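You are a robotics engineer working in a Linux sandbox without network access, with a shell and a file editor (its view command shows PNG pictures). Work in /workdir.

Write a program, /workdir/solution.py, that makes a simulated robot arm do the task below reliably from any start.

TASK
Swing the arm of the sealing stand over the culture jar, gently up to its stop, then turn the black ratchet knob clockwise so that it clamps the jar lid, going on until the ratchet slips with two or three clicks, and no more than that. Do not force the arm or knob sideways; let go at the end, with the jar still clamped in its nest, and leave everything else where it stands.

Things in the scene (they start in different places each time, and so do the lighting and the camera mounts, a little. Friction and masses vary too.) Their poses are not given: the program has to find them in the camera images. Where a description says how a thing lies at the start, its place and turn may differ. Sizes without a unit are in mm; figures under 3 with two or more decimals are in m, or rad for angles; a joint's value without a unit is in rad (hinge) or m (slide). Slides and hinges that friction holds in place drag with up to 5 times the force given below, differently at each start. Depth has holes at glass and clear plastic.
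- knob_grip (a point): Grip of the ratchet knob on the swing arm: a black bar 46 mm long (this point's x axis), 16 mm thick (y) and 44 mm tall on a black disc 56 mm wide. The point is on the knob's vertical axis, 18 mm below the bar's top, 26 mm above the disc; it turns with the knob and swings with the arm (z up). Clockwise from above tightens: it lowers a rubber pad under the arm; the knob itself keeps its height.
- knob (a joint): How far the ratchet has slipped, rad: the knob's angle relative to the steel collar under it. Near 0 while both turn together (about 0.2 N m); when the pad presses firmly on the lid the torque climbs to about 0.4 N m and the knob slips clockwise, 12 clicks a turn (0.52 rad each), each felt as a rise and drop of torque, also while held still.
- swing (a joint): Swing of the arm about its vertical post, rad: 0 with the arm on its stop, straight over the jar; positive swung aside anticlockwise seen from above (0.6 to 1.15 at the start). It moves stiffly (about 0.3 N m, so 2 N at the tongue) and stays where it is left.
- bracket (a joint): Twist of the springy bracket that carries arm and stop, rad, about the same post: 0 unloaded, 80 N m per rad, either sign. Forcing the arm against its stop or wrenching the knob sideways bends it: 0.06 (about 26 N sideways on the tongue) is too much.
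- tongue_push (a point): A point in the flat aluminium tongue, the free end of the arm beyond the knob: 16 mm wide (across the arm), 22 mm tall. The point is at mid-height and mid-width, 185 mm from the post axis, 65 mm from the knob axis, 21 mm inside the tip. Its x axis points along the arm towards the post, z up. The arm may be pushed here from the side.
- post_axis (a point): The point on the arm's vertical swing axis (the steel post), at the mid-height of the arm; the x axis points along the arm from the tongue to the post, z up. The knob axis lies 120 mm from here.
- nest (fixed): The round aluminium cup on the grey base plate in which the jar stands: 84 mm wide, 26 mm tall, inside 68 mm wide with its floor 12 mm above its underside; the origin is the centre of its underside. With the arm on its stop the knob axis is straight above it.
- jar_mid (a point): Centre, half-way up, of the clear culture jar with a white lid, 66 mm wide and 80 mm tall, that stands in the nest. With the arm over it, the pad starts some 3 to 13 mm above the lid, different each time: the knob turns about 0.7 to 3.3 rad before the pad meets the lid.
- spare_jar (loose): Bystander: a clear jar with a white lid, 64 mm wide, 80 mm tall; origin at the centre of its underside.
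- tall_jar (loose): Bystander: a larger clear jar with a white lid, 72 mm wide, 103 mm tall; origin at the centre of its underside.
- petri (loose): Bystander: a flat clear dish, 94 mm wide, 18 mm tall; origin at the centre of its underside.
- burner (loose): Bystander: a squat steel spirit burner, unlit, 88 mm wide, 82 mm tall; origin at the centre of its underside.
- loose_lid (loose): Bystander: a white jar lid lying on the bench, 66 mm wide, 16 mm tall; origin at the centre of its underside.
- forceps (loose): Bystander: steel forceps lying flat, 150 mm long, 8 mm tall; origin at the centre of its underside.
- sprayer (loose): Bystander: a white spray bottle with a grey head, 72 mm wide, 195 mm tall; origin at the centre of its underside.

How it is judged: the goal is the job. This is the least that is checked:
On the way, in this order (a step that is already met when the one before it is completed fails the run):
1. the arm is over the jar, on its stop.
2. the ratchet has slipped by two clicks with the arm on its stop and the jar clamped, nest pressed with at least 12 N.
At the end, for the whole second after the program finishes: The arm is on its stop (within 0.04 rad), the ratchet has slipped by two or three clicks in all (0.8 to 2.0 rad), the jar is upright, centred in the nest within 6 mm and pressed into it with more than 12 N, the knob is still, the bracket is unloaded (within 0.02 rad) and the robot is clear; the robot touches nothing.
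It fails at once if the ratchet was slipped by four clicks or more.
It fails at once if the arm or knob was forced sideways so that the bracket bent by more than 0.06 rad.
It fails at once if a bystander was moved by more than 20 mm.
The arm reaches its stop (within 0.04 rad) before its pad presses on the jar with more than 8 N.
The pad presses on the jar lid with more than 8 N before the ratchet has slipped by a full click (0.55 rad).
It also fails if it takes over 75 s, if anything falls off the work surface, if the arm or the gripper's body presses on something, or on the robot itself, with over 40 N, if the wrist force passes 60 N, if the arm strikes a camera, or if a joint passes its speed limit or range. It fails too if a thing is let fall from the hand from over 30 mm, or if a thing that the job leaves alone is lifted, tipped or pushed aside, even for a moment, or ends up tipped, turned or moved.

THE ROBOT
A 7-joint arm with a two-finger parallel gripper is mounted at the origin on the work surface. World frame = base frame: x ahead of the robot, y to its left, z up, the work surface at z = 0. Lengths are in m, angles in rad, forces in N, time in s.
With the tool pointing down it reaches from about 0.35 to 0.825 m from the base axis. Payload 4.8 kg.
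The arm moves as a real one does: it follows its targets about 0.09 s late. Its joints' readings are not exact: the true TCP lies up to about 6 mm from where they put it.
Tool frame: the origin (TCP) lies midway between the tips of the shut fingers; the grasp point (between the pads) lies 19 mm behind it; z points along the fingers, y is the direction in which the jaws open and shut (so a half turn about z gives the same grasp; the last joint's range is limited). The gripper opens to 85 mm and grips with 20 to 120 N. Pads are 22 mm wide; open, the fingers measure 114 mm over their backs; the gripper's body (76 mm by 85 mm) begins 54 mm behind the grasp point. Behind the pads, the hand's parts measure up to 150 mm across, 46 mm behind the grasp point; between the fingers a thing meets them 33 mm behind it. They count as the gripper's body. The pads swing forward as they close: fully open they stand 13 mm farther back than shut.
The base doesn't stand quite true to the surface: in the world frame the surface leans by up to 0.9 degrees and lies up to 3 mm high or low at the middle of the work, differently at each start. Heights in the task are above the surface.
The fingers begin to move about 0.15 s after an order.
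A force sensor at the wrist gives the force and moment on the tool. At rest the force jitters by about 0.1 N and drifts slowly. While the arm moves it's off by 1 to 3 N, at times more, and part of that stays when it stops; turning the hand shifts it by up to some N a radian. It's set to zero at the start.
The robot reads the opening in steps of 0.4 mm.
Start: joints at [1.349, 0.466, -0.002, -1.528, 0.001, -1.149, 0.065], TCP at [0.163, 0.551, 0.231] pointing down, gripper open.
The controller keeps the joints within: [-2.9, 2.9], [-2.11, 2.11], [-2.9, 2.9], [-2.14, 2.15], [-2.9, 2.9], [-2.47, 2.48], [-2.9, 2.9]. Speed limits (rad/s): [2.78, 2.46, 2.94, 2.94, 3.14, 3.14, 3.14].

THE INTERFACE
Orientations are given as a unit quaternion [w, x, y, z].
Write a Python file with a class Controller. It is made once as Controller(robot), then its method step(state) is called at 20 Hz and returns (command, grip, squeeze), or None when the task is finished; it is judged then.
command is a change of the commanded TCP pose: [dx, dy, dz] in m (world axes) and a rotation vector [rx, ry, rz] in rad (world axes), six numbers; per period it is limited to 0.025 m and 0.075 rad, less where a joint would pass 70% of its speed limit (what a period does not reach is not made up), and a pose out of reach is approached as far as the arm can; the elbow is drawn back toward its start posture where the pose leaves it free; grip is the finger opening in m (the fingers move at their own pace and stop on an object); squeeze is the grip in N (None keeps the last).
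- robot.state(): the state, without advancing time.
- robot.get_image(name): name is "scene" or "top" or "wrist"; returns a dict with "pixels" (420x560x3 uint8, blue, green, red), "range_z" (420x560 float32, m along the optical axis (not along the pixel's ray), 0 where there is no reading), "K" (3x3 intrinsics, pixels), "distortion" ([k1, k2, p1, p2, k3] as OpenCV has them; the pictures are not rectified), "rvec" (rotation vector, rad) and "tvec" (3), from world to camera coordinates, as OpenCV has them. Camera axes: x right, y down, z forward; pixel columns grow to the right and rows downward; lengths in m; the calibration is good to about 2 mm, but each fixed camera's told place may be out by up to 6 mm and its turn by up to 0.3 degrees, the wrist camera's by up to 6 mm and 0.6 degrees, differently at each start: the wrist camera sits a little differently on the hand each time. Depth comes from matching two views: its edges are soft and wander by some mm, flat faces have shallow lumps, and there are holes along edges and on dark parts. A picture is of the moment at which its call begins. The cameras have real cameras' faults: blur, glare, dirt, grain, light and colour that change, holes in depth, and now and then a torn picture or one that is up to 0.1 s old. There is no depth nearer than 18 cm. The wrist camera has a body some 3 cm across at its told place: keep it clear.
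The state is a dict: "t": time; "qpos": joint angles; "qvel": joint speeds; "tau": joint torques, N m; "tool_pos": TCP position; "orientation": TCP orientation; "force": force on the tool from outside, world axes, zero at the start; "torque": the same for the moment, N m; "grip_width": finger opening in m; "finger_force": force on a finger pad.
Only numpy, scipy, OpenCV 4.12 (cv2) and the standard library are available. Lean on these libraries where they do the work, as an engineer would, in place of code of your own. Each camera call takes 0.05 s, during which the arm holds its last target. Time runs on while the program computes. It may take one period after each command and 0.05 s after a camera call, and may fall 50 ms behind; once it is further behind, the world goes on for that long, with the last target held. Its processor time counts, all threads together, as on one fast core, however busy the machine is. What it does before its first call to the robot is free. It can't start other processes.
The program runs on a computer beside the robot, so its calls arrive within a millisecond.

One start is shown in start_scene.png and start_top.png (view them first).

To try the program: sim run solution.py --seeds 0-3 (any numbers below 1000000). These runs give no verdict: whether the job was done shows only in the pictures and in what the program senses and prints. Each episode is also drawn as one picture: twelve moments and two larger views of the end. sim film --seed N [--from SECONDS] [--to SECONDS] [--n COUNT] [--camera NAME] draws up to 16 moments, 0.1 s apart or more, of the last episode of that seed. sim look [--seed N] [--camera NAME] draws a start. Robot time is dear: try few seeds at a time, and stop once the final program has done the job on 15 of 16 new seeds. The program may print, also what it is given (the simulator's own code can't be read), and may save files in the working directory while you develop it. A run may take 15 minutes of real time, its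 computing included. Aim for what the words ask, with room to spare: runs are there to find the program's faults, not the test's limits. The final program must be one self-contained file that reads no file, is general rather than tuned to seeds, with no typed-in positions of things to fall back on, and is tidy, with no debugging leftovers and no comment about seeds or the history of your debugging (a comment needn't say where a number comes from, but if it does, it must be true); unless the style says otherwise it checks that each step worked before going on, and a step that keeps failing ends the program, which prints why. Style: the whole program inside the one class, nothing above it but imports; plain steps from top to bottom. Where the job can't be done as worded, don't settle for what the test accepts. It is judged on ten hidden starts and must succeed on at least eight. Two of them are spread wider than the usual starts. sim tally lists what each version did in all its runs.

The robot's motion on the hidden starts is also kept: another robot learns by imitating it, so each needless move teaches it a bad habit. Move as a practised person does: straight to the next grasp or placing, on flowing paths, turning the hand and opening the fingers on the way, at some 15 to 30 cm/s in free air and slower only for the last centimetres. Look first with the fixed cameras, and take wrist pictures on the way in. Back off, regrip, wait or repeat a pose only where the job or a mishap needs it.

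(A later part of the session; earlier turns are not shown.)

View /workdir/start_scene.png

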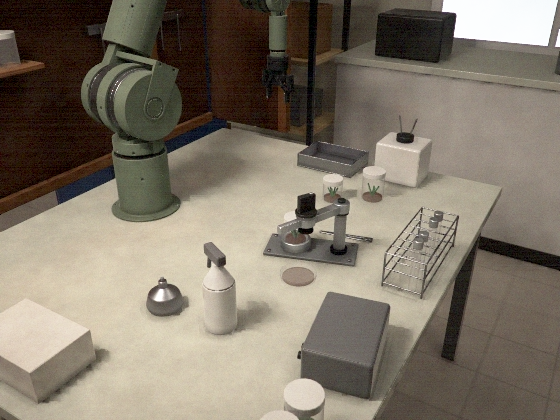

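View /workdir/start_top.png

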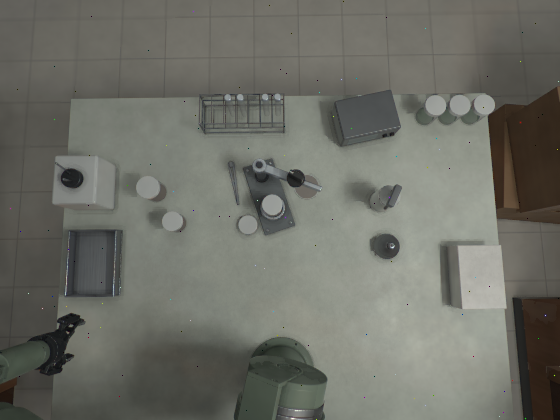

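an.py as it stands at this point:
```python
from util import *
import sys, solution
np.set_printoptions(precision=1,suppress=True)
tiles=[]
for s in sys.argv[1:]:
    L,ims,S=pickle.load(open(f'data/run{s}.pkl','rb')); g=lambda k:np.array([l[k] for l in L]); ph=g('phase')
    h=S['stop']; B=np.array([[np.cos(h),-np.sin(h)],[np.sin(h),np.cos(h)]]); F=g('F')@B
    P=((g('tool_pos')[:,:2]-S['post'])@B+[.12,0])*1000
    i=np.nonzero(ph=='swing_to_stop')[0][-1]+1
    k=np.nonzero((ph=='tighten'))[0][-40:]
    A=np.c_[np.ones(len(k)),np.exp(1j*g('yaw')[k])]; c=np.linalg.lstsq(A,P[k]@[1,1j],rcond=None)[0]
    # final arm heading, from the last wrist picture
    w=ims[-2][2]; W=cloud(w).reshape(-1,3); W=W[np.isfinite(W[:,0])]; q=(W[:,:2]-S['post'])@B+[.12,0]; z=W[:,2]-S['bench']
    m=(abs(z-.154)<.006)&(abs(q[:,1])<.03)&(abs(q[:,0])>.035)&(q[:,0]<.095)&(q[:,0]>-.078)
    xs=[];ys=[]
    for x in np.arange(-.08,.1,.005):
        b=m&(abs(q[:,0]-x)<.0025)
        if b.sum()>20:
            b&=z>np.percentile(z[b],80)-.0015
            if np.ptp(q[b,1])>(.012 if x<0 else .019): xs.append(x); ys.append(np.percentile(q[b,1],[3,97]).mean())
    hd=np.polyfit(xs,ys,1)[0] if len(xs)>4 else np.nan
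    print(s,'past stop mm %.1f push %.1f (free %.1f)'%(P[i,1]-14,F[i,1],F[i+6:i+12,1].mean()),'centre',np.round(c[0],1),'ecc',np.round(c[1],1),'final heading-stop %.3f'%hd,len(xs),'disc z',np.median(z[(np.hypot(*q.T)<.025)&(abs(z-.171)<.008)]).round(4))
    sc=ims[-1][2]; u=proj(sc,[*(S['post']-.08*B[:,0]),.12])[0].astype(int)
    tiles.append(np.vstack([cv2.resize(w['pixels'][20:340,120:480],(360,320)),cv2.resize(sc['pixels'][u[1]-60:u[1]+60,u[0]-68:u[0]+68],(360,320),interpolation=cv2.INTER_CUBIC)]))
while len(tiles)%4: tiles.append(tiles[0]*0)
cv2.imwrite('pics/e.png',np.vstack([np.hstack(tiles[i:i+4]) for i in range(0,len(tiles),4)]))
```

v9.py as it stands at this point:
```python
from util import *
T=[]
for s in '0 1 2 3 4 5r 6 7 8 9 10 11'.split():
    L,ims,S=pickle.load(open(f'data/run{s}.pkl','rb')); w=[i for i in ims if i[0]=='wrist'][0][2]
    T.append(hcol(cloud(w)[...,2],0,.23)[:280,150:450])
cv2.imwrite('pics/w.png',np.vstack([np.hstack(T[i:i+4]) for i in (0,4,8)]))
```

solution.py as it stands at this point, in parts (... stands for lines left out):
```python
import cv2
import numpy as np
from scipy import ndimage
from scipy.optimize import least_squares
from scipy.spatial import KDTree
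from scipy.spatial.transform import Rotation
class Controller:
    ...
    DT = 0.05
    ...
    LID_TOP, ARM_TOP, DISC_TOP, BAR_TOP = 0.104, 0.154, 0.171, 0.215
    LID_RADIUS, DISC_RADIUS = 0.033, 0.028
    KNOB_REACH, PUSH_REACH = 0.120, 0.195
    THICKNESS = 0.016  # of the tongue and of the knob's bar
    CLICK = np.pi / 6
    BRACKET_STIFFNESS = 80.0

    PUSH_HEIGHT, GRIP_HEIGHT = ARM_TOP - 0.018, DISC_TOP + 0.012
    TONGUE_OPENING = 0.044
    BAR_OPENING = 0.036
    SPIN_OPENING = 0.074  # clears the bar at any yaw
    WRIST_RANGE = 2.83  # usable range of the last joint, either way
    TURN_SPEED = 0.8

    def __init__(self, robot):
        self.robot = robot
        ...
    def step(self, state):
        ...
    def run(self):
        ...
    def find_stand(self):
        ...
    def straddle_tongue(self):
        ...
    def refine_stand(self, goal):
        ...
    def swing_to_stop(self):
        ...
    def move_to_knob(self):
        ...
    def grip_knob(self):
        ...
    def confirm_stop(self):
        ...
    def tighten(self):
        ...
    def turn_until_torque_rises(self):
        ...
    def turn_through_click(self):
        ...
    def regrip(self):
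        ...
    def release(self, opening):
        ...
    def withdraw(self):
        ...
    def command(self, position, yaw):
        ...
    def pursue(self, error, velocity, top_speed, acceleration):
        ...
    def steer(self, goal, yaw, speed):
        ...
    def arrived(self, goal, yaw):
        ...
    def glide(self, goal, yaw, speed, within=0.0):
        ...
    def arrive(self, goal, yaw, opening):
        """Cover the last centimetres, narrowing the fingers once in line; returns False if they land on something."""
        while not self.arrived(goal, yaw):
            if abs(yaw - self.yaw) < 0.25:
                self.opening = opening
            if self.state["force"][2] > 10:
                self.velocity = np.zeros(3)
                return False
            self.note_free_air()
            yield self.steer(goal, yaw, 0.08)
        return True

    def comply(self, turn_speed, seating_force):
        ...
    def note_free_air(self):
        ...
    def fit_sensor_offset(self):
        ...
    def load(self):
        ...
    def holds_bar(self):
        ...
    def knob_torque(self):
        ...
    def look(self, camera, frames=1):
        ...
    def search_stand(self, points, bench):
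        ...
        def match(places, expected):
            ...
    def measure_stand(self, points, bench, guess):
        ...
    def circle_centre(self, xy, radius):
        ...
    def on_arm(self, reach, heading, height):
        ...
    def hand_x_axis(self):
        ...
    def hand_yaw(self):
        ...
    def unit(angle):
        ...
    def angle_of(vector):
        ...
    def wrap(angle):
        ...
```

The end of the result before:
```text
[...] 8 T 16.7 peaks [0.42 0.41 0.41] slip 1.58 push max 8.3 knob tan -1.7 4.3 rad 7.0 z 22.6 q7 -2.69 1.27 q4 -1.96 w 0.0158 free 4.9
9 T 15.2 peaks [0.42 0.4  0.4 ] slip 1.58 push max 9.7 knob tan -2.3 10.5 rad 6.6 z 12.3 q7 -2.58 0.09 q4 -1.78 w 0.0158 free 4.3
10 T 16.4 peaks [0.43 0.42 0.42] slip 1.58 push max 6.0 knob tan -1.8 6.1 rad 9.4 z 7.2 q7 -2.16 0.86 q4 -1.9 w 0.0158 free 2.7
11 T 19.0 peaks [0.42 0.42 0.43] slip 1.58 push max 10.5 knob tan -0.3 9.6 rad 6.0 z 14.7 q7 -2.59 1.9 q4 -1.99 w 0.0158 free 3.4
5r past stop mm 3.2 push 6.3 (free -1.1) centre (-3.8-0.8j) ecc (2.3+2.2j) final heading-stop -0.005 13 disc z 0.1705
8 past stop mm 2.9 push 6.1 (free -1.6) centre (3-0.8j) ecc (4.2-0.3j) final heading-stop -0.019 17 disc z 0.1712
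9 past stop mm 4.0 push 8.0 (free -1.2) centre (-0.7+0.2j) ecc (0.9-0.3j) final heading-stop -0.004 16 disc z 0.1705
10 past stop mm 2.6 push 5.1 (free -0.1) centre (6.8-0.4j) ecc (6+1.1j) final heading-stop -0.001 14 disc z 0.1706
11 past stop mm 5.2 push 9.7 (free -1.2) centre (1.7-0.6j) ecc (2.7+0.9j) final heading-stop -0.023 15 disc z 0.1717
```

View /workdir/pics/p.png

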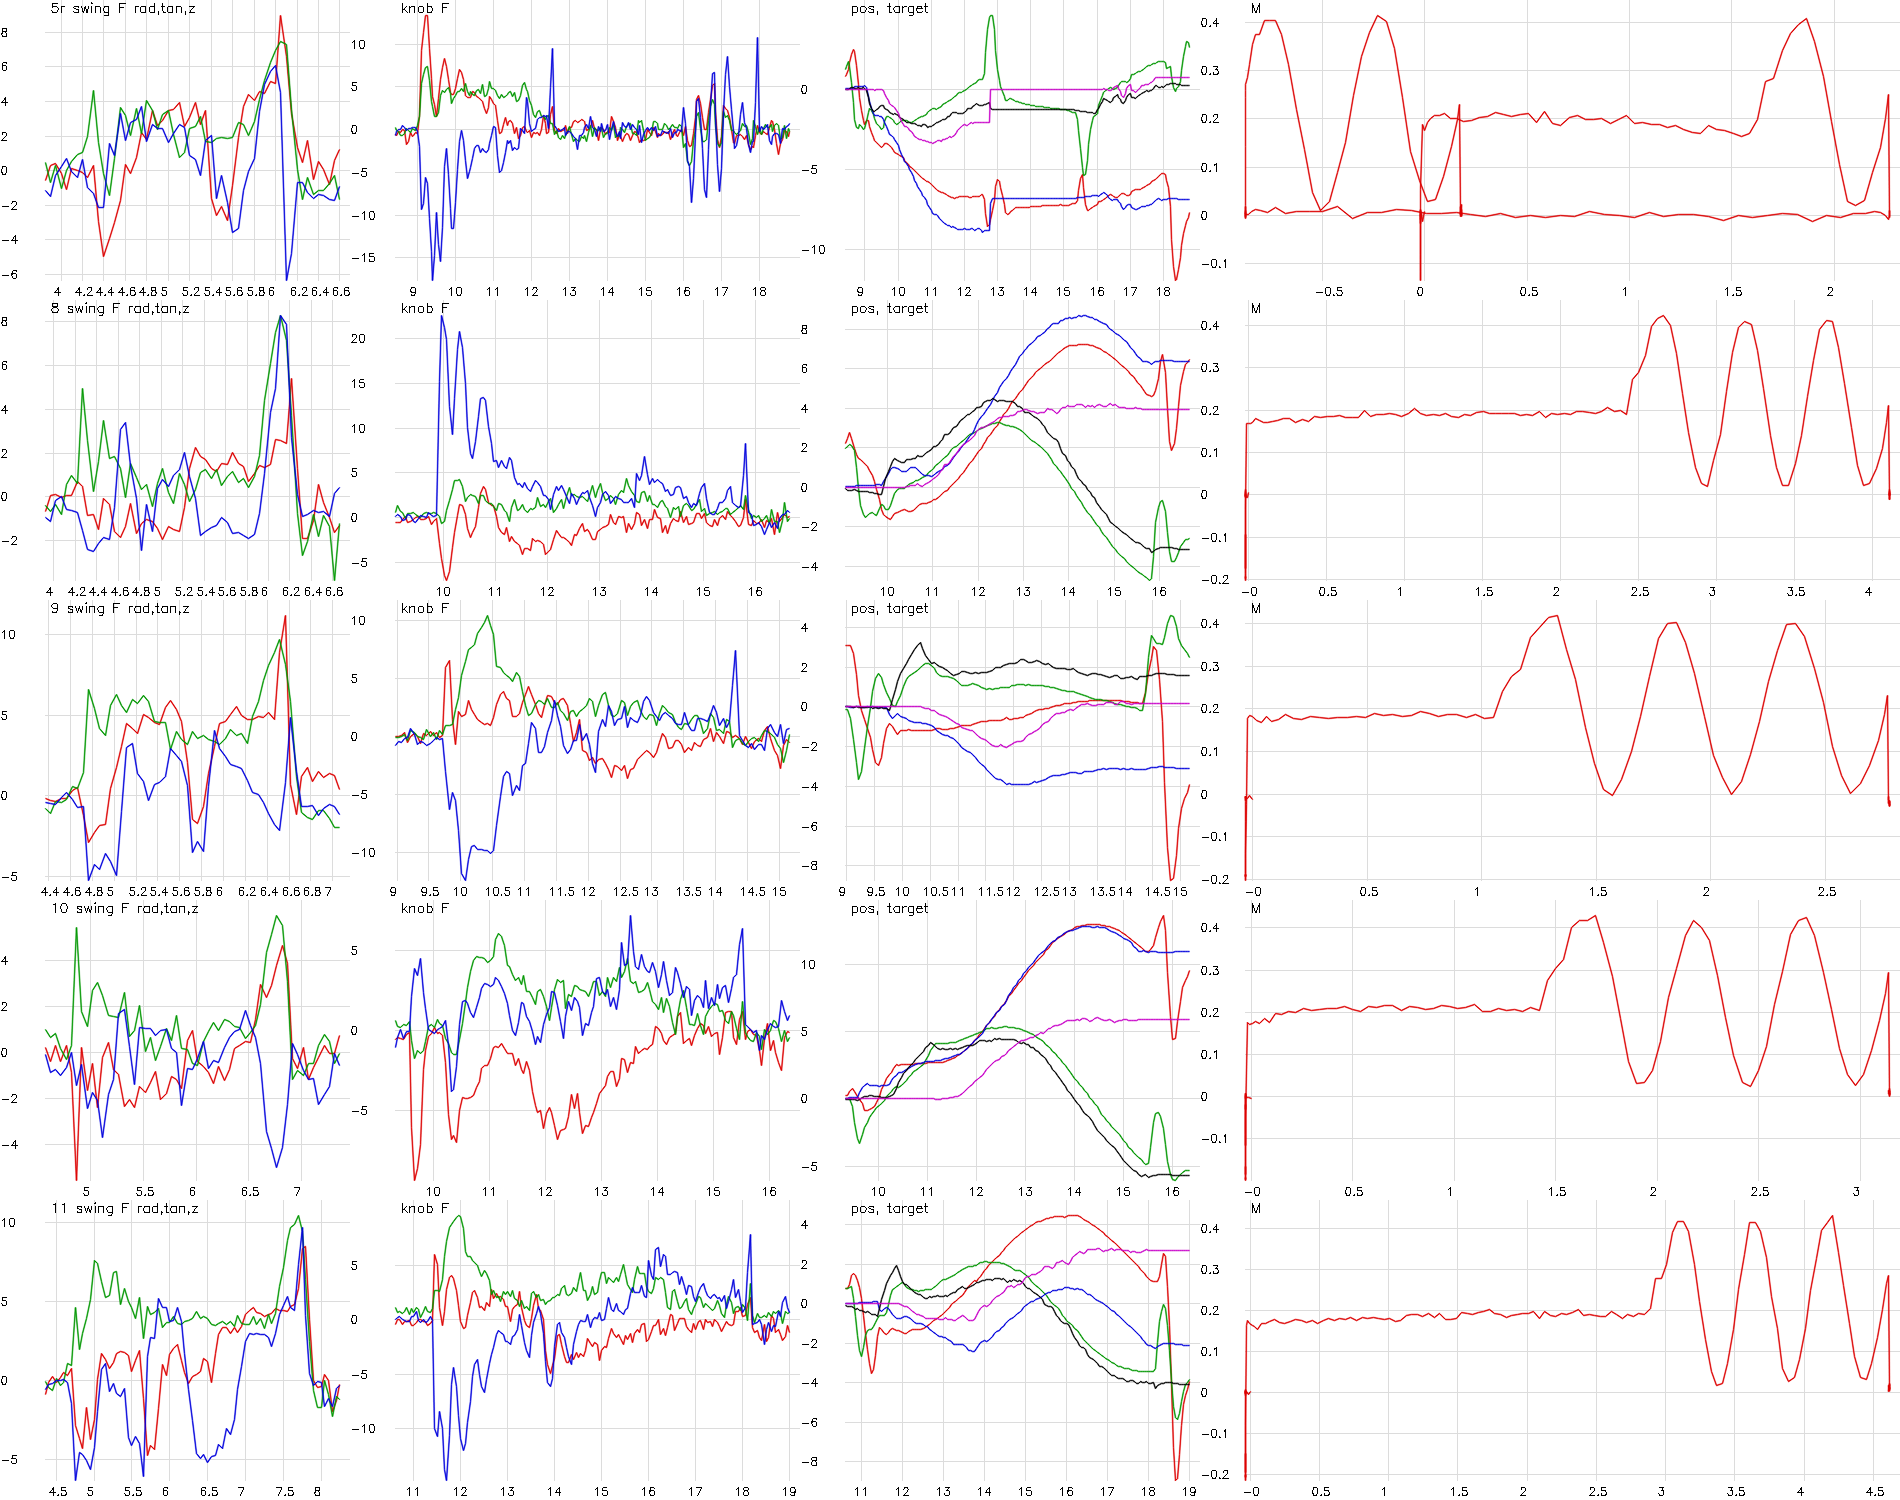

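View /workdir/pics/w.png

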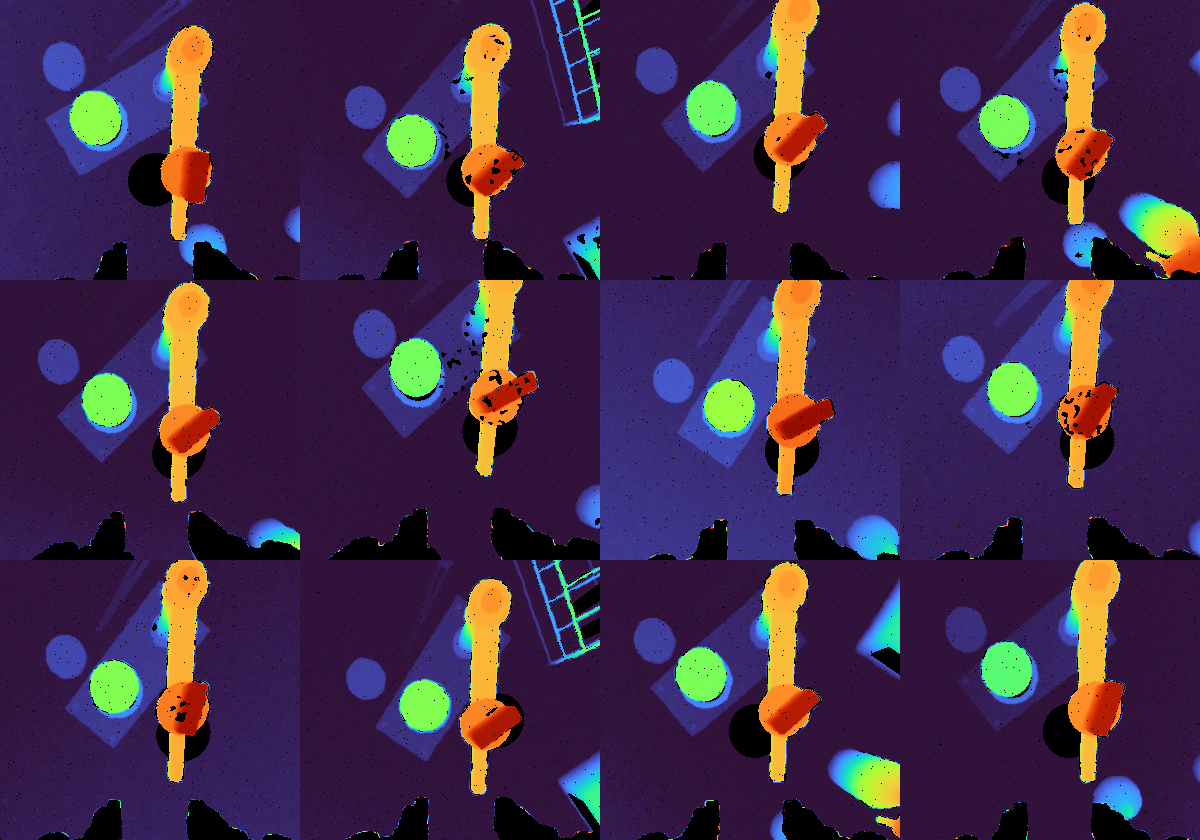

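```bash
cd /workdir; python3 - <<'E'
s=open('an.py').read()
s=s.replace("    sc=ims[-1]","""    fl=(abs(z)<.006)&(np.hypot(*q.T)<.3); A=np.c_[q,np.ones(len(q))]; zz=z-A@np.linalg.lstsq(A[fl],z[fl],rcond=None)[0]
    Z=np.full(w['range_z'].size,np.nan); Z[w['range_z'].ravel()>0]=zz; Q=np.zeros((Z.size,2)); Q[w['range_z'].ravel()>0]=q
    ed=(abs(Z-.006)<.002)&(abs(abs(Q[:,1])-.054)<.01)&(Q[:,0]>-.06)&(Q[:,0]<.14); sl=[]
    from scipy.stats import theilslopes
    for sg in (1,-1):
        e=Q[ed&(Q[:,1]*sg>0)]
        if len(e)>40: sl.append(theilslopes(e[:,1],e[:,0])[0])
    print('    arm minus plate edges',[round(float(hd-x),3) for x in sl])
    sc=ims[-1]""")
open('an.py','w').write(s)
s=open('solution.py').read()
s=s.replace("            if abs(yaw - self.yaw) < 0.25:\n","            if abs(yaw - self.yaw) < 0.25 and np.linalg.norm(goal - self.target) < 0.015:\n").replace("BAR_OPENING = 0.036","BAR_OPENING = 0.038")
open('solution.py','w').write(s)
E
python3 an.py 3 4 7 8 9 10 11 | grep -v past; diff keep.py solution.py; sed -n 1,260p solution.py
```

```text
    arm minus plate edges [0.001, -0.003]
    arm minus plate edges [-0.012, -0.01]
    arm minus plate edges [-0.011]
    arm minus plate edges [-0.003]
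    arm minus plate edges [-0.0, -0.011]
    arm minus plate edges [0.003, -0.0]
    arm minus plate edges [-0.008]
33c33
<     BAR_OPENING = 0.036
---
>     BAR_OPENING = 0.038
297c297
<             if abs(yaw - self.yaw) < 0.25:
---
>             if abs(yaw - self.yaw) < 0.25 and np.linalg.norm(goal - self.target) < 0.015:
import cv2
import numpy as np
from scipy import ndimage
from scipy.optimize import least_squares
from scipy.spatial import KDTree
from scipy.spatial.transform import Rotation


class Controller:
    """Swings the sealing stand's arm onto its stop, then tightens the ratchet knob by feel.

    The hand points down throughout; its yaw is the direction of its x axis, anticlockwise
    from above. self.stand holds what the cameras measured:
      post     xy of the swing axis
      heading  direction from the tongue to the post, with the arm swung aside
      stop     the same direction with the arm over the jar
      bar      direction of the knob's bar relative to the arm
      bench    z of the bench under the stand
    """

    DT = 0.05

    # The stand's build: heights above the bench, radii, and distances from the post.
    LID_TOP, ARM_TOP, DISC_TOP, BAR_TOP = 0.104, 0.154, 0.171, 0.215
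    LID_RADIUS, DISC_RADIUS = 0.033, 0.028
    KNOB_REACH, PUSH_REACH = 0.120, 0.195
    THICKNESS = 0.016  # of the tongue and of the knob's bar
    CLICK = np.pi / 6
    BRACKET_STIFFNESS = 80.0

    PUSH_HEIGHT, GRIP_HEIGHT = ARM_TOP - 0.018, DISC_TOP + 0.012
    TONGUE_OPENING = 0.044
    BAR_OPENING = 0.038
    SPIN_OPENING = 0.074  # clears the bar at any yaw
    WRIST_RANGE = 2.83  # usable range of the last joint, either way
    TURN_SPEED = 0.8

    def __init__(self, robot):
        self.robot = robot
        self.state = robot.state()
        self.target = np.array(self.state["tool_pos"], float)
        self.yaw = self.angle_of(self.hand_x_axis())
        # The yaw at the middle of the last joint's range, relative to the hand's bearing from the base.
        self.wrist_zero = self.wrap(self.yaw + self.state["qpos"][6] - self.angle_of(self.target))
        self.velocity, self.yaw_rate = np.zeros(3), 0.0
        self.opening, self.squeeze = self.TONGUE_OPENING, 60.0
        self.rays = {}
        self.stand = None
        self.free_air = []  # wrist sensor readings taken while touching nothing
        self.force_offset = self.torque_offset = None
        self.drag = 0.0  # torque it takes to swing the arm
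        self.seating_force = 3.0  # keeps the arm on its stop while the knob turns
        self.last_force = np.zeros(3)
        self.off_centre = 0.0  # of the hand from the knob's axis, along the bar
        self.torques = []
        self.turned = 0.0
        self.job = self.run()

    def step(self, state):
        self.state = state
        return next(self.job, None)

    def run(self):
        """The whole job. Every yield is one period's command; a failed step raises RuntimeError."""
        try:
            self.find_stand()
            yield from self.straddle_tongue()
            yield from self.swing_to_stop()
            yield from self.move_to_knob()
            yield from self.grip_knob()
            yield from self.confirm_stop()
            clicks = yield from self.tighten()
            yield from self.withdraw()
            print(f"Done: arm on its stop, jar clamped, {clicks} clicks.")
        except RuntimeError as reason:
            print(f"Stopped: {reason}.")
            self.opening = max(self.opening, self.TONGUE_OPENING)
            for _ in range(12):
                yield self.steer(self.state["tool_pos"], self.yaw, 0.05)

    # ---- The steps ----

    def find_stand(self):
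        for _ in range(5):
            points, bench = self.look("top", frames=2)
            guess = self.search_stand(points, bench)
            if guess:
                self.stand = self.measure_stand(points, bench, guess) or guess
                return
        raise RuntimeError("the top camera does not show the sealing stand")

    def straddle_tongue(self):
        """Fly in over the stand, measure it on the way, and lower the fingers either side of the tongue."""
        for _ in range(2):
            heading = self.stand["heading"]
            lookout = self.on_arm(self.PUSH_REACH, heading, self.BAR_TOP + 0.075)
            line = np.linspace(self.target, lookout, 30)
            via = line[np.argmin(np.hypot(line[:, 0], line[:, 1]))]
            if np.hypot(*via[:2]) < 0.34:  # bow the path round the robot's inner reach limit
                via[:2] *= 0.35 / np.hypot(*via[:2])
                yield from self.glide(via, heading, 0.30, within=0.08)
            yield from self.glide(lookout, heading, 0.30, within=0.035)
            yield from self.refine_stand(lookout - [0, 0, 0.015])

            heading = self.stand["heading"]
            beside = self.on_arm(self.PUSH_REACH, heading, self.PUSH_HEIGHT)
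            yield from self.glide(beside + [0, 0, 0.025], heading, 0.22, within=0.02)
            if (yield from self.arrive(beside, heading, self.TONGUE_OPENING)):
                return
        raise RuntimeError("the fingers keep landing on the tongue")

    def refine_stand(self, goal):
        """Take wrist pictures, still moving, until two agree; that rules out a torn or stale one."""
        limits = dict(post=0.002, bench=0.003, heading=0.02, stop=0.02, bar=0.08)
        views = []
        for _ in range(10):
            view = self.measure_stand(*self.look("wrist"), self.stand)
            for other in views if view else []:
                if all(np.linalg.norm(view[key] - other[key]) < limits[key] for key in limits):
                    self.stand = {key: (view[key] + other[key]) / 2 for key in view}
                    return
            if view:
                views.append(view)
            for _ in range(2):
                yield self.steer(goal, self.stand["heading"], 0.20)
        raise RuntimeError("no two wrist pictures agree on where the stand is")

    def swing_to_stop(self):
        """Push the tongue round the post with one pad; creep the last bit until the push stiffens."""
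        start, stop, reach = self.stand["heading"], self.stand["stop"], self.PUSH_REACH
        slack = (self.TONGUE_OPENING - self.THICKNESS) / 2 / reach  # the hand leads the arm by this angle
        self.fit_sensor_offset()
        angle, speed, pushes, drag = start, 0.0, [], []
        while True:
            hand_angle = self.angle_of(self.stand["post"] - self.state["tool_pos"][:2])
            left = reach * self.wrap(hand_angle + slack - stop)
            pushes.append(self.load()[0][:2] @ self.unit(self.yaw + np.pi / 2))
            if 0.010 < left < 0.05:
                drag.append(pushes[-1])
            if left <= 0.010 and min(pushes[-2:]) > np.median(drag) + 3.0:
                break
            if min(pushes[-2:]) > 16:
                raise RuntimeError("the arm is blocked before its stop")
            if reach * (angle + slack - stop) < -0.028:
                raise RuntimeError("the arm's stop was not felt over the jar")
            before_creep = max(reach * (angle + slack - stop) - 0.004, 0)
            speed = min(speed + 0.4 * self.DT, 0.15, 0.015 + np.sqrt(0.4 * before_creep))
            angle -= speed * self.DT / reach
            yield self.command(self.on_arm(reach, angle, self.PUSH_HEIGHT), min(start, angle + slack))
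        self.drag = np.percentile(pushes, 70) * reach
        # Where the stop was felt, less the bracket's give, places the stand better than the cameras do.
        error = -left - pushes[-1] * reach ** 2 / self.BRACKET_STIFFNESS
        self.stand["post"] = self.stand["post"] + error * self.unit(stop + np.pi / 2)

    def move_to_knob(self):
        """Arc up from the tongue and down round the bar, winding the wrist back for the longest turn."""
        stop = self.stand["stop"]
        grasp = self.on_arm(self.KNOB_REACH, stop, self.GRIP_HEIGHT)
        above = self.on_arm(self.KNOB_REACH, stop, self.BAR_TOP + 0.015)
        furthest = self.angle_of(grasp) + self.wrist_zero + self.WRIST_RANGE
        yaw = furthest - (furthest - stop - self.stand["bar"]) % np.pi

        clear = self.target - 0.014 * np.append(self.unit(stop + np.pi / 2), 0)
        while np.linalg.norm(clear - self.target) > 0.003:
            yield self.steer(clear, self.yaw, 0.10)
        clear[2] = above[2] + 0.010
        yield from self.glide(clear, self.yaw, 0.22, within=0.05)
        self.opening = self.SPIN_OPENING if abs(yaw - self.yaw) > 0.8 else self.TONGUE_OPENING
        yield from self.glide(clear, yaw, 0.22, within=0.015)
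        yield from self.glide(above, yaw, 0.15, within=0.006)
        if not (yield from self.arrive(grasp, yaw, self.BAR_OPENING)):
            raise RuntimeError("the fingers landed on the knob")

    def grip_knob(self):
        """Close slowly, letting the bar centre the hand."""
        self.fit_sensor_offset()
        self.squeeze = 25.0
        self.opening = self.THICKNESS + 0.015
        for _ in range(80):
            if self.state["finger_force"] > 10 and self.holds_bar():
                self.opening = 0.0
                return
            if np.linalg.norm(self.load()[0][:2]) < 4:
                self.opening = max(self.opening - 0.0011, 0.0)
            yield self.comply(0.0, 0.0)
        raise RuntimeError("the fingers do not close on the knob's bar")

    def confirm_stop(self):
        """Gripping may have drawn the arm off its stop: lean that way until more than the arm's drag is felt."""
        enough = min(self.drag / self.KNOB_REACH + 2.0, 15.0)
        for _ in range(80):
            if self.load()[0][:2] @ self.unit(self.stand["stop"] + np.pi / 2) > enough:
                return
            yield self.comply(0.0, enough + 5.0)
        raise RuntimeError("the arm does not rest on its stop")

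    def tighten(self):
        """Turn through three clicks, or through two where the third would take a fresh grip."""
        clicks = 0
        while clicks < 3:
            if (yield from self.turn_until_torque_rises()):
                self.seating_force = 1.0  # the pad now holds the arm
                notch = yield from self.turn_through_click()
                clicks += 1
            elif clicks == 2:
                break
            else:
                yield from self.regrip()
        while self.yaw + self.yaw_rate * self.DT > notch:
            yield self.comply(self.TURN_SPEED, self.seating_force)
        return clicks

    def turn_until_torque_rises(self):
        """Returns False if the wrist first runs out of room for a whole click."""
        start = self.hand_yaw()
        while True:
            torque = self.knob_torque()
            if len(self.torques) >= 4 and torque > np.median(self.torques) + 0.10:
                return True
            if self.state["qpos"][6] > self.WRIST_RANGE - 1.15 * self.CLICK:
                return False
            if start - self.hand_yaw() > 0.08:
                self.torques.append(torque)
            yield self.comply(self.TURN_SPEED, self.seating_force)

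    def turn_through_click(self):
        """Turn over the torque's peak and into the dip after it; returns the yaw of the ratchet's next notch."""
        peak, dip, peak_yaw = 0.0, 0.0, self.hand_yaw()
        while peak_yaw - self.hand_yaw() < 0.4 * self.CLICK:
            yield self.comply(self.TURN_SPEED, self.seating_force)
            torque = self.knob_torque()
            dip = min(dip, torque)
            if torque > peak:
                peak, dip, peak_yaw = torque, torque, self.hand_yaw()
        if peak - dip < 0.12:
            raise RuntimeError("the knob stiffened but the ratchet did not click")
        return peak_yaw - 0.75 * self.CLICK

    def regrip(self):
        """Open, wind the wrist back half a turn about the knob's axis, and grip again."""
        yield from self.release(self.SPIN_OPENING)
        centre = self.target - self.off_centre * np.append(self.unit(self.yaw), 0)
        self.off_centre = 0.0
        if not (yield from self.arrive(centre, self.yaw + np.pi, self.BAR_OPENING)):
            raise RuntimeError("the fingers caught on the knob")
        yield from self.grip_knob()

    def release(self, opening):
        self.opening = opening
        for _ in range(40):
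            yield self.comply(0.0, 0.0)
            if self.state["grip_width"] > (self.THICKNESS + opening) / 2:
                return
        raise RuntimeError("the fingers do not open")

    def withdraw(self):
        yield from self.release(self.TONGUE_OPENING)
        yield from self.glide(self.target + [0, 0, 0.09], self.yaw, 0.22)
        if np.linalg.norm(self.load()[0]) > 8:
            raise RuntimeError("the hand still touches something")
```

```bash
cd /workdir; python3 - <<'E'
s=open('solution.py').read()
s=s.replace("self.seating_force = 1.0  # the pad","self.seating_force = 0.0  # the pad")
s=s.replace('print(f"Done: arm on its stop, jar clamped, {clicks} clicks.")','print(f"Done: stop felt, knob turned {self.turned:.2f} rad, {clicks} clicks felt, hand clear.")')
s=s.replace("        self.torques = []\n        self.turned = 0.0\n","        self.torques = []  # felt on the knob between clicks\n        self.turned = 0.0  # the knob's turn so far\n")
open('solution.py','w').write(s)
E
sim run solution.py --seeds 100-103 | grep -v printed; sim run solution.py --seeds 104-107 | grep -v printed
```

```text
seed 100: ran (16.75 s)
  peaks (forces smoothed over 0.04 s; joint_speed as a share of its limit): {'wrist_N': 24.03, 'joint_speed': 0.51}
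    Done: stop felt, knob turned 3.17 rad, 3 clicks felt, hand clear.
seed 101: ran (21.45 s, 0.05 s of it while the program computed)
  peaks (forces smoothed over 0.04 s; joint_speed as a share of its limit): {'wrist_N': 26.28, 'joint_speed': 0.44}
    Done: stop felt, knob turned 3.74 rad, 3 clicks felt, hand clear.
seed 102: ran (16.85 s)
  peaks (forces smoothed over 0.04 s; joint_speed as a share of its limit): {'wrist_N': 14.88, 'joint_speed': 0.49}
    Done: stop felt, knob turned 3.09 rad, 3 clicks felt, hand clear.
seed 103: ran (17.45 s)
  peaks (forces smoothed over 0.04 s; joint_speed as a share of its limit): {'wrist_N': 11.18, 'joint_speed': 0.43}
    Done: stop felt, knob turned 3.53 rad, 3 clicks felt, hand clear.
seed 100 drawn, picture: /workdir/pics/film_35_100.png
seed 101 drawn, picture: /workdir/pics/film_35_101.png
seed 102 drawn, picture: /workdir/pics/film_35_102.png
seed 103 drawn, picture: /workdir/pics/film_35_103.png
4 run
seed 104: ran (17.2 s, 0.05 s of it while the program computed)
  peaks (forces smoothed over 0.04 s; joint_speed as a share of its limit): {'wrist_N': 14.21, 'joint_speed': 0.46}
    Done: stop felt, knob turned 2.97 rad, 3 clicks felt, hand clear.
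seed 105: ran (16.65 s)
  peaks (forces smoothed over 0.04 s; joint_speed as a share of its limit): {'wrist_N': 33.81, 'joint_speed': 0.49}
    Done: stop felt, knob turned 3.37 rad, 3 clicks felt, hand clear.
seed 106: ran (19.3 s, 0.05 s of it while the program computed)
  peaks (forces smoothed over 0.04 s; joint_speed as a share of its limit): {'wrist_N': 14.86, 'joint_speed': 0.45}
    Done: stop felt, knob turned 4.37 rad, 3 clicks felt, hand clear.
seed 107: ran (21.4 s, 0.05 s of it while the program computed)
  peaks (forces smoothed over 0.04 s; joint_speed as a share of its limit): {'wrist_N': 29.57, 'joint_speed': 0.44}
    Done: stop felt, knob turned 4.26 rad, 3 clicks felt, hand clear.
seed 104 drawn, picture: /workdir/pics/film_39_104.png
seed 105 drawn, picture: /workdir/pics/film_39_105.png
seed 106 drawn, picture: /workdir/pics/film_39_106.png
seed 107 drawn, picture: /workdir/pics/film_39_107.png
4 run
```

```bash
cd /workdir; sim run solution.py --seeds 108-111 | grep -v -e printed -e drawn; sim run solution.py --seeds 112-115 | grep -v -e printed -e drawn; sim tally | tail -20
python3 - <<'E'
import cv2,glob,numpy as np
T=[];U=[]
for s in range(100,116):
    im=cv2.imread(glob.glob(f'pics/film_*_{s}.png')[0])
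    t=im[675:1000,100:500].copy(); cv2.putText(t,str(s),(5,20),0,.7,(0,255,255),2); T.append(t)
    U.append(cv2.resize(np.hstack([im[60:200,60:240],im[510:650,960:1140]]),None,fx=1.3,fy=1.3,interpolation=cv2.INTER_CUBIC))
cv2.imwrite('pics/e.png',np.vstack([np.hstack(T[i:i+4]) for i in range(0,16,4)]))
cv2.imwrite('pics/w.png',np.vstack([np.hstack(U[i:i+4]) for i in range(0,16,4)]))
E
```

View /workdir/pics/e.png

View /workdir/pics/w.png

```text
seed 108: ran (18.6 s)
  peaks (forces smoothed over 0.04 s; joint_speed as a share of its limit): {'wrist_N': 15.94, 'joint_speed': 0.5}
    Done: stop felt, knob turned 4.13 rad, 3 clicks felt, hand clear.
seed 109: ran (20.1 s, 0.05 s of it while the program computed)
  peaks (forces smoothed over 0.04 s; joint_speed as a share of its limit): {'wrist_N': 14.91, 'joint_speed': 0.43}
    Done: stop felt, knob turned 4.57 rad, 3 clicks felt, hand clear.
seed 110: ran (17.35 s)
  peaks (forces smoothed over 0.04 s; joint_speed as a share of its limit): {'wrist_N': 10.16, 'joint_speed': 0.44}
    Done: stop felt, knob turned 4.17 rad, 3 clicks felt, hand clear.
seed 111: ran (17.65 s, 0.05 s of it while the program computed)
  peaks (forces smoothed over 0.04 s; joint_speed as a share of its limit): {'wrist_N': 17.76, 'joint_speed': 0.46}
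    Done: stop felt, knob turned 3.37 rad, 3 clicks felt, hand clear.
4 run
seed 112: ran (16.5 s)
  peaks (forces smoothed over 0.04 s; joint_speed as a share of its limit): {'wrist_N': 20.51, 'joint_speed': 0.5}
    Done: stop felt, knob turned 2.89 rad, 3 clicks felt, hand clear.
seed 113: ran (22.8 s)
  peaks (forces smoothed over 0.04 s; joint_speed as a share of its limit): {'wrist_N': 27.97, 'joint_speed': 0.44}
    Done: stop felt, knob turned 4.66 rad, 3 clicks felt, hand clear.
seed 114: ran (23.1 s, 0.05 s of it while the program computed)
  peaks (forces smoothed over 0.04 s; joint_speed as a share of its limit): {'wrist_N': 26.29, 'joint_speed': 0.44}
    Done: stop felt, knob turned 4.22 rad, 3 clicks felt, hand clear.
seed 115: ran (21.5 s)
  peaks (forces smoothed over 0.04 s; joint_speed as a share of its limit): {'wrist_N': 26.94, 'joint_speed': 0.44}
    Done: stop felt, knob turned 3.94 rad, 3 clicks felt, hand clear.
4 run
version 1, grab.py: 8 runs, on seeds 0-7; peak wrist force 0 N, highest fall 0 mm, largest shift of a thing to be left alone 0 mm
version 2, fly.py: 1 runs, on seeds 0; peak wrist force 1 N, highest fall 0 mm, largest shift of a thing to be left alone 0 mm
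version 3, spin.py: 3 runs, on seeds 0-2; peak wrist force 1 N, highest fall 0 mm, largest shift of a thing to be left alone 0 mm
version 4, dev.py: 2 runs, on seeds 1-2; peak wrist force 42 N, highest fall 0 mm, largest shift of a thing to be left alone 0 mm
version 5, dev.py: 4 runs, on seeds 0-3; peak wrist force 34 N, highest fall 0 mm, largest shift of a thing to be left alone 0 mm
version 6, dev.py: 4 runs, on seeds 0-3; peak wrist force 31 N, highest fall 0 mm, largest shift of a thing to be left alone 0 mm
version 7, dev.py: 4 runs, on seeds 4-7; peak wrist force 30 N, highest fall 0 mm, largest shift of a thing to be left alone 0 mm
version 8, dev.py: 1 runs, on seeds 5; peak wrist force 18 N, highest fall 0 mm, largest shift of a thing to be left alone 0 mm
version 9, dev.py: 4 runs, on seeds 8-11; peak wrist force 22 N, highest fall 0 mm, largest shift of a thing to be left alone 0 mm
version 10, solution.py as it stands: 16 runs, on seeds 100-115; peak wrist force 34 N, highest fall 0 mm, largest shift of a thing to be left alone 0 mm
```

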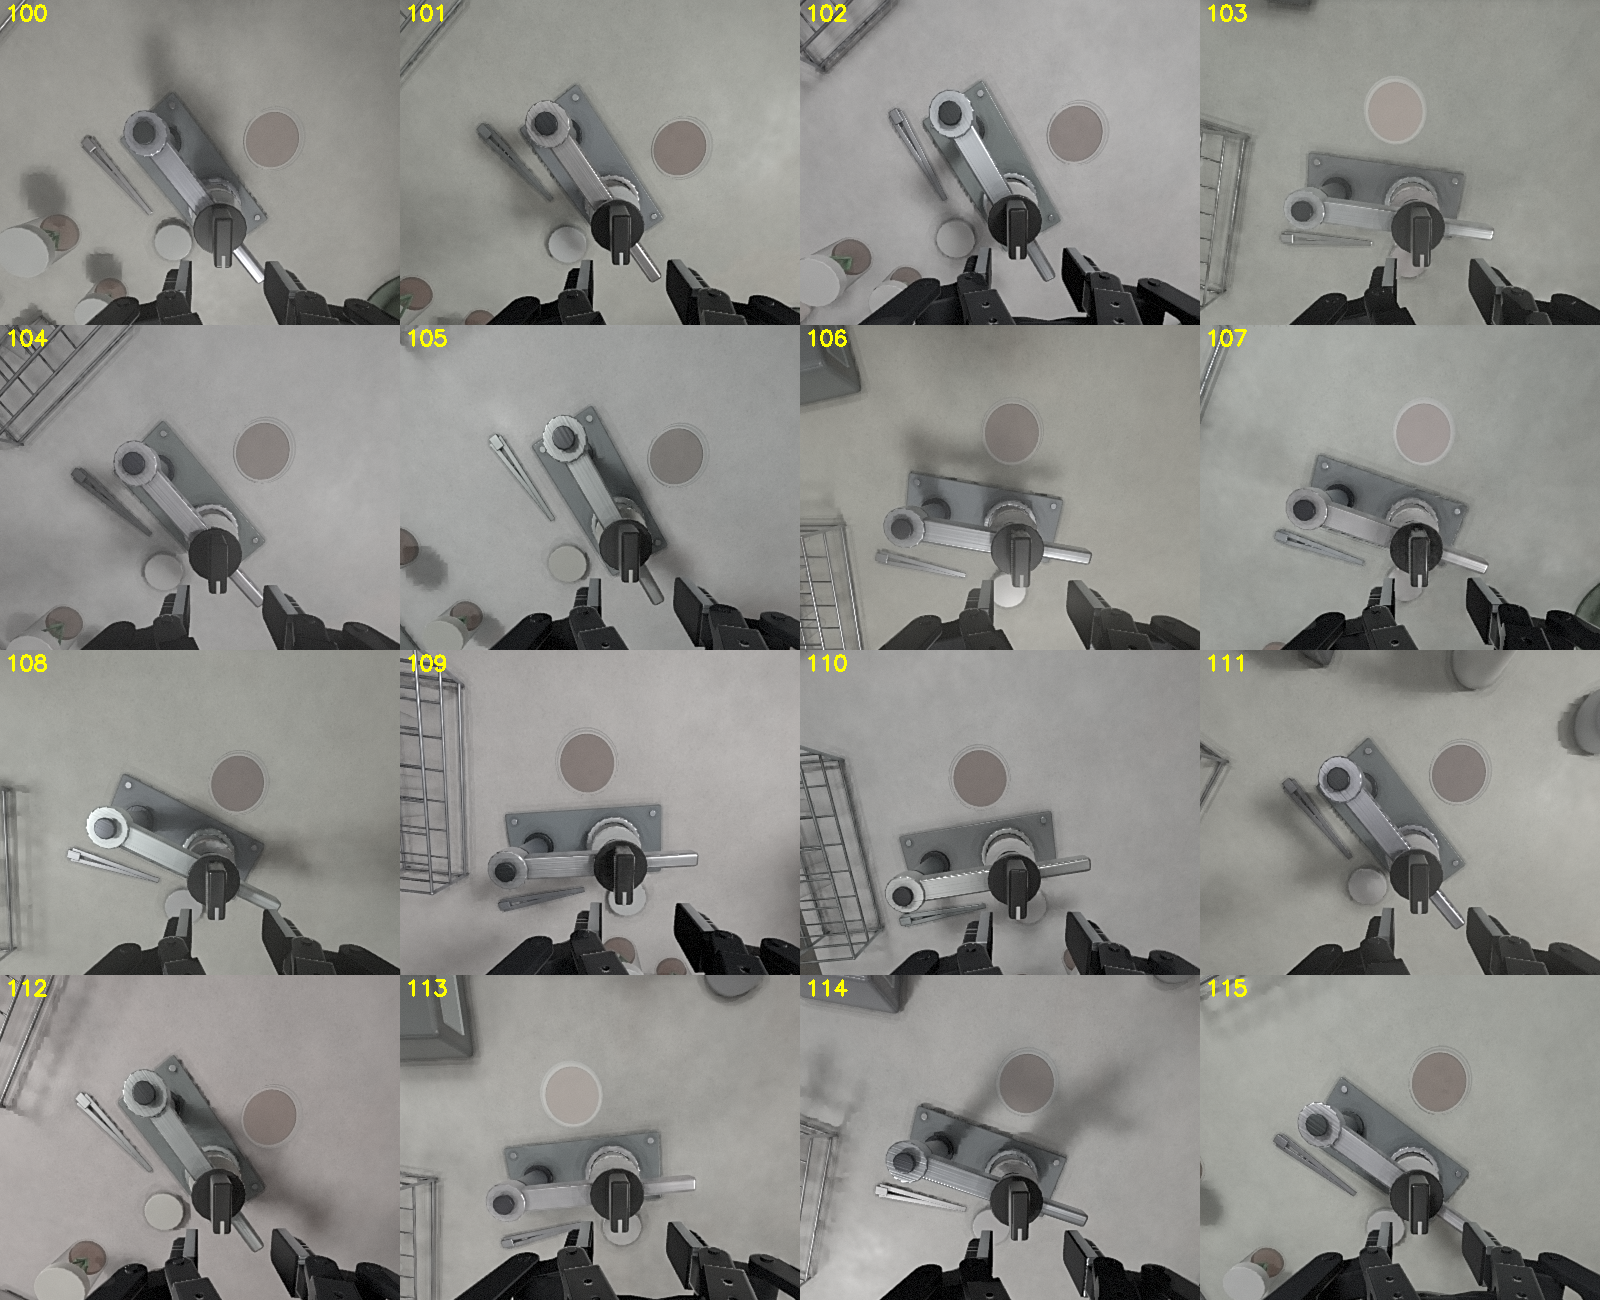

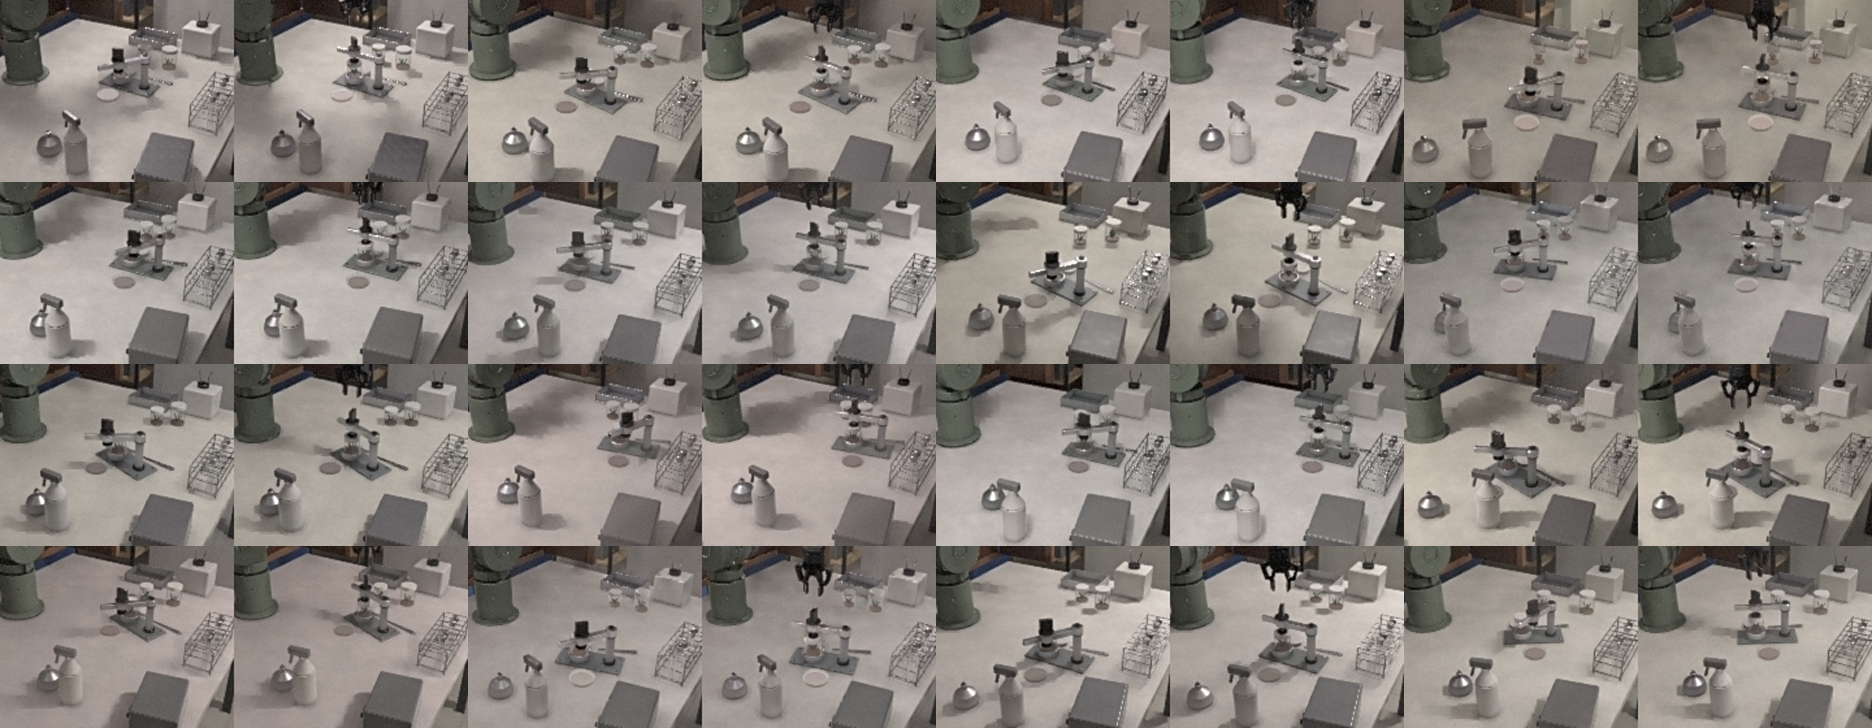

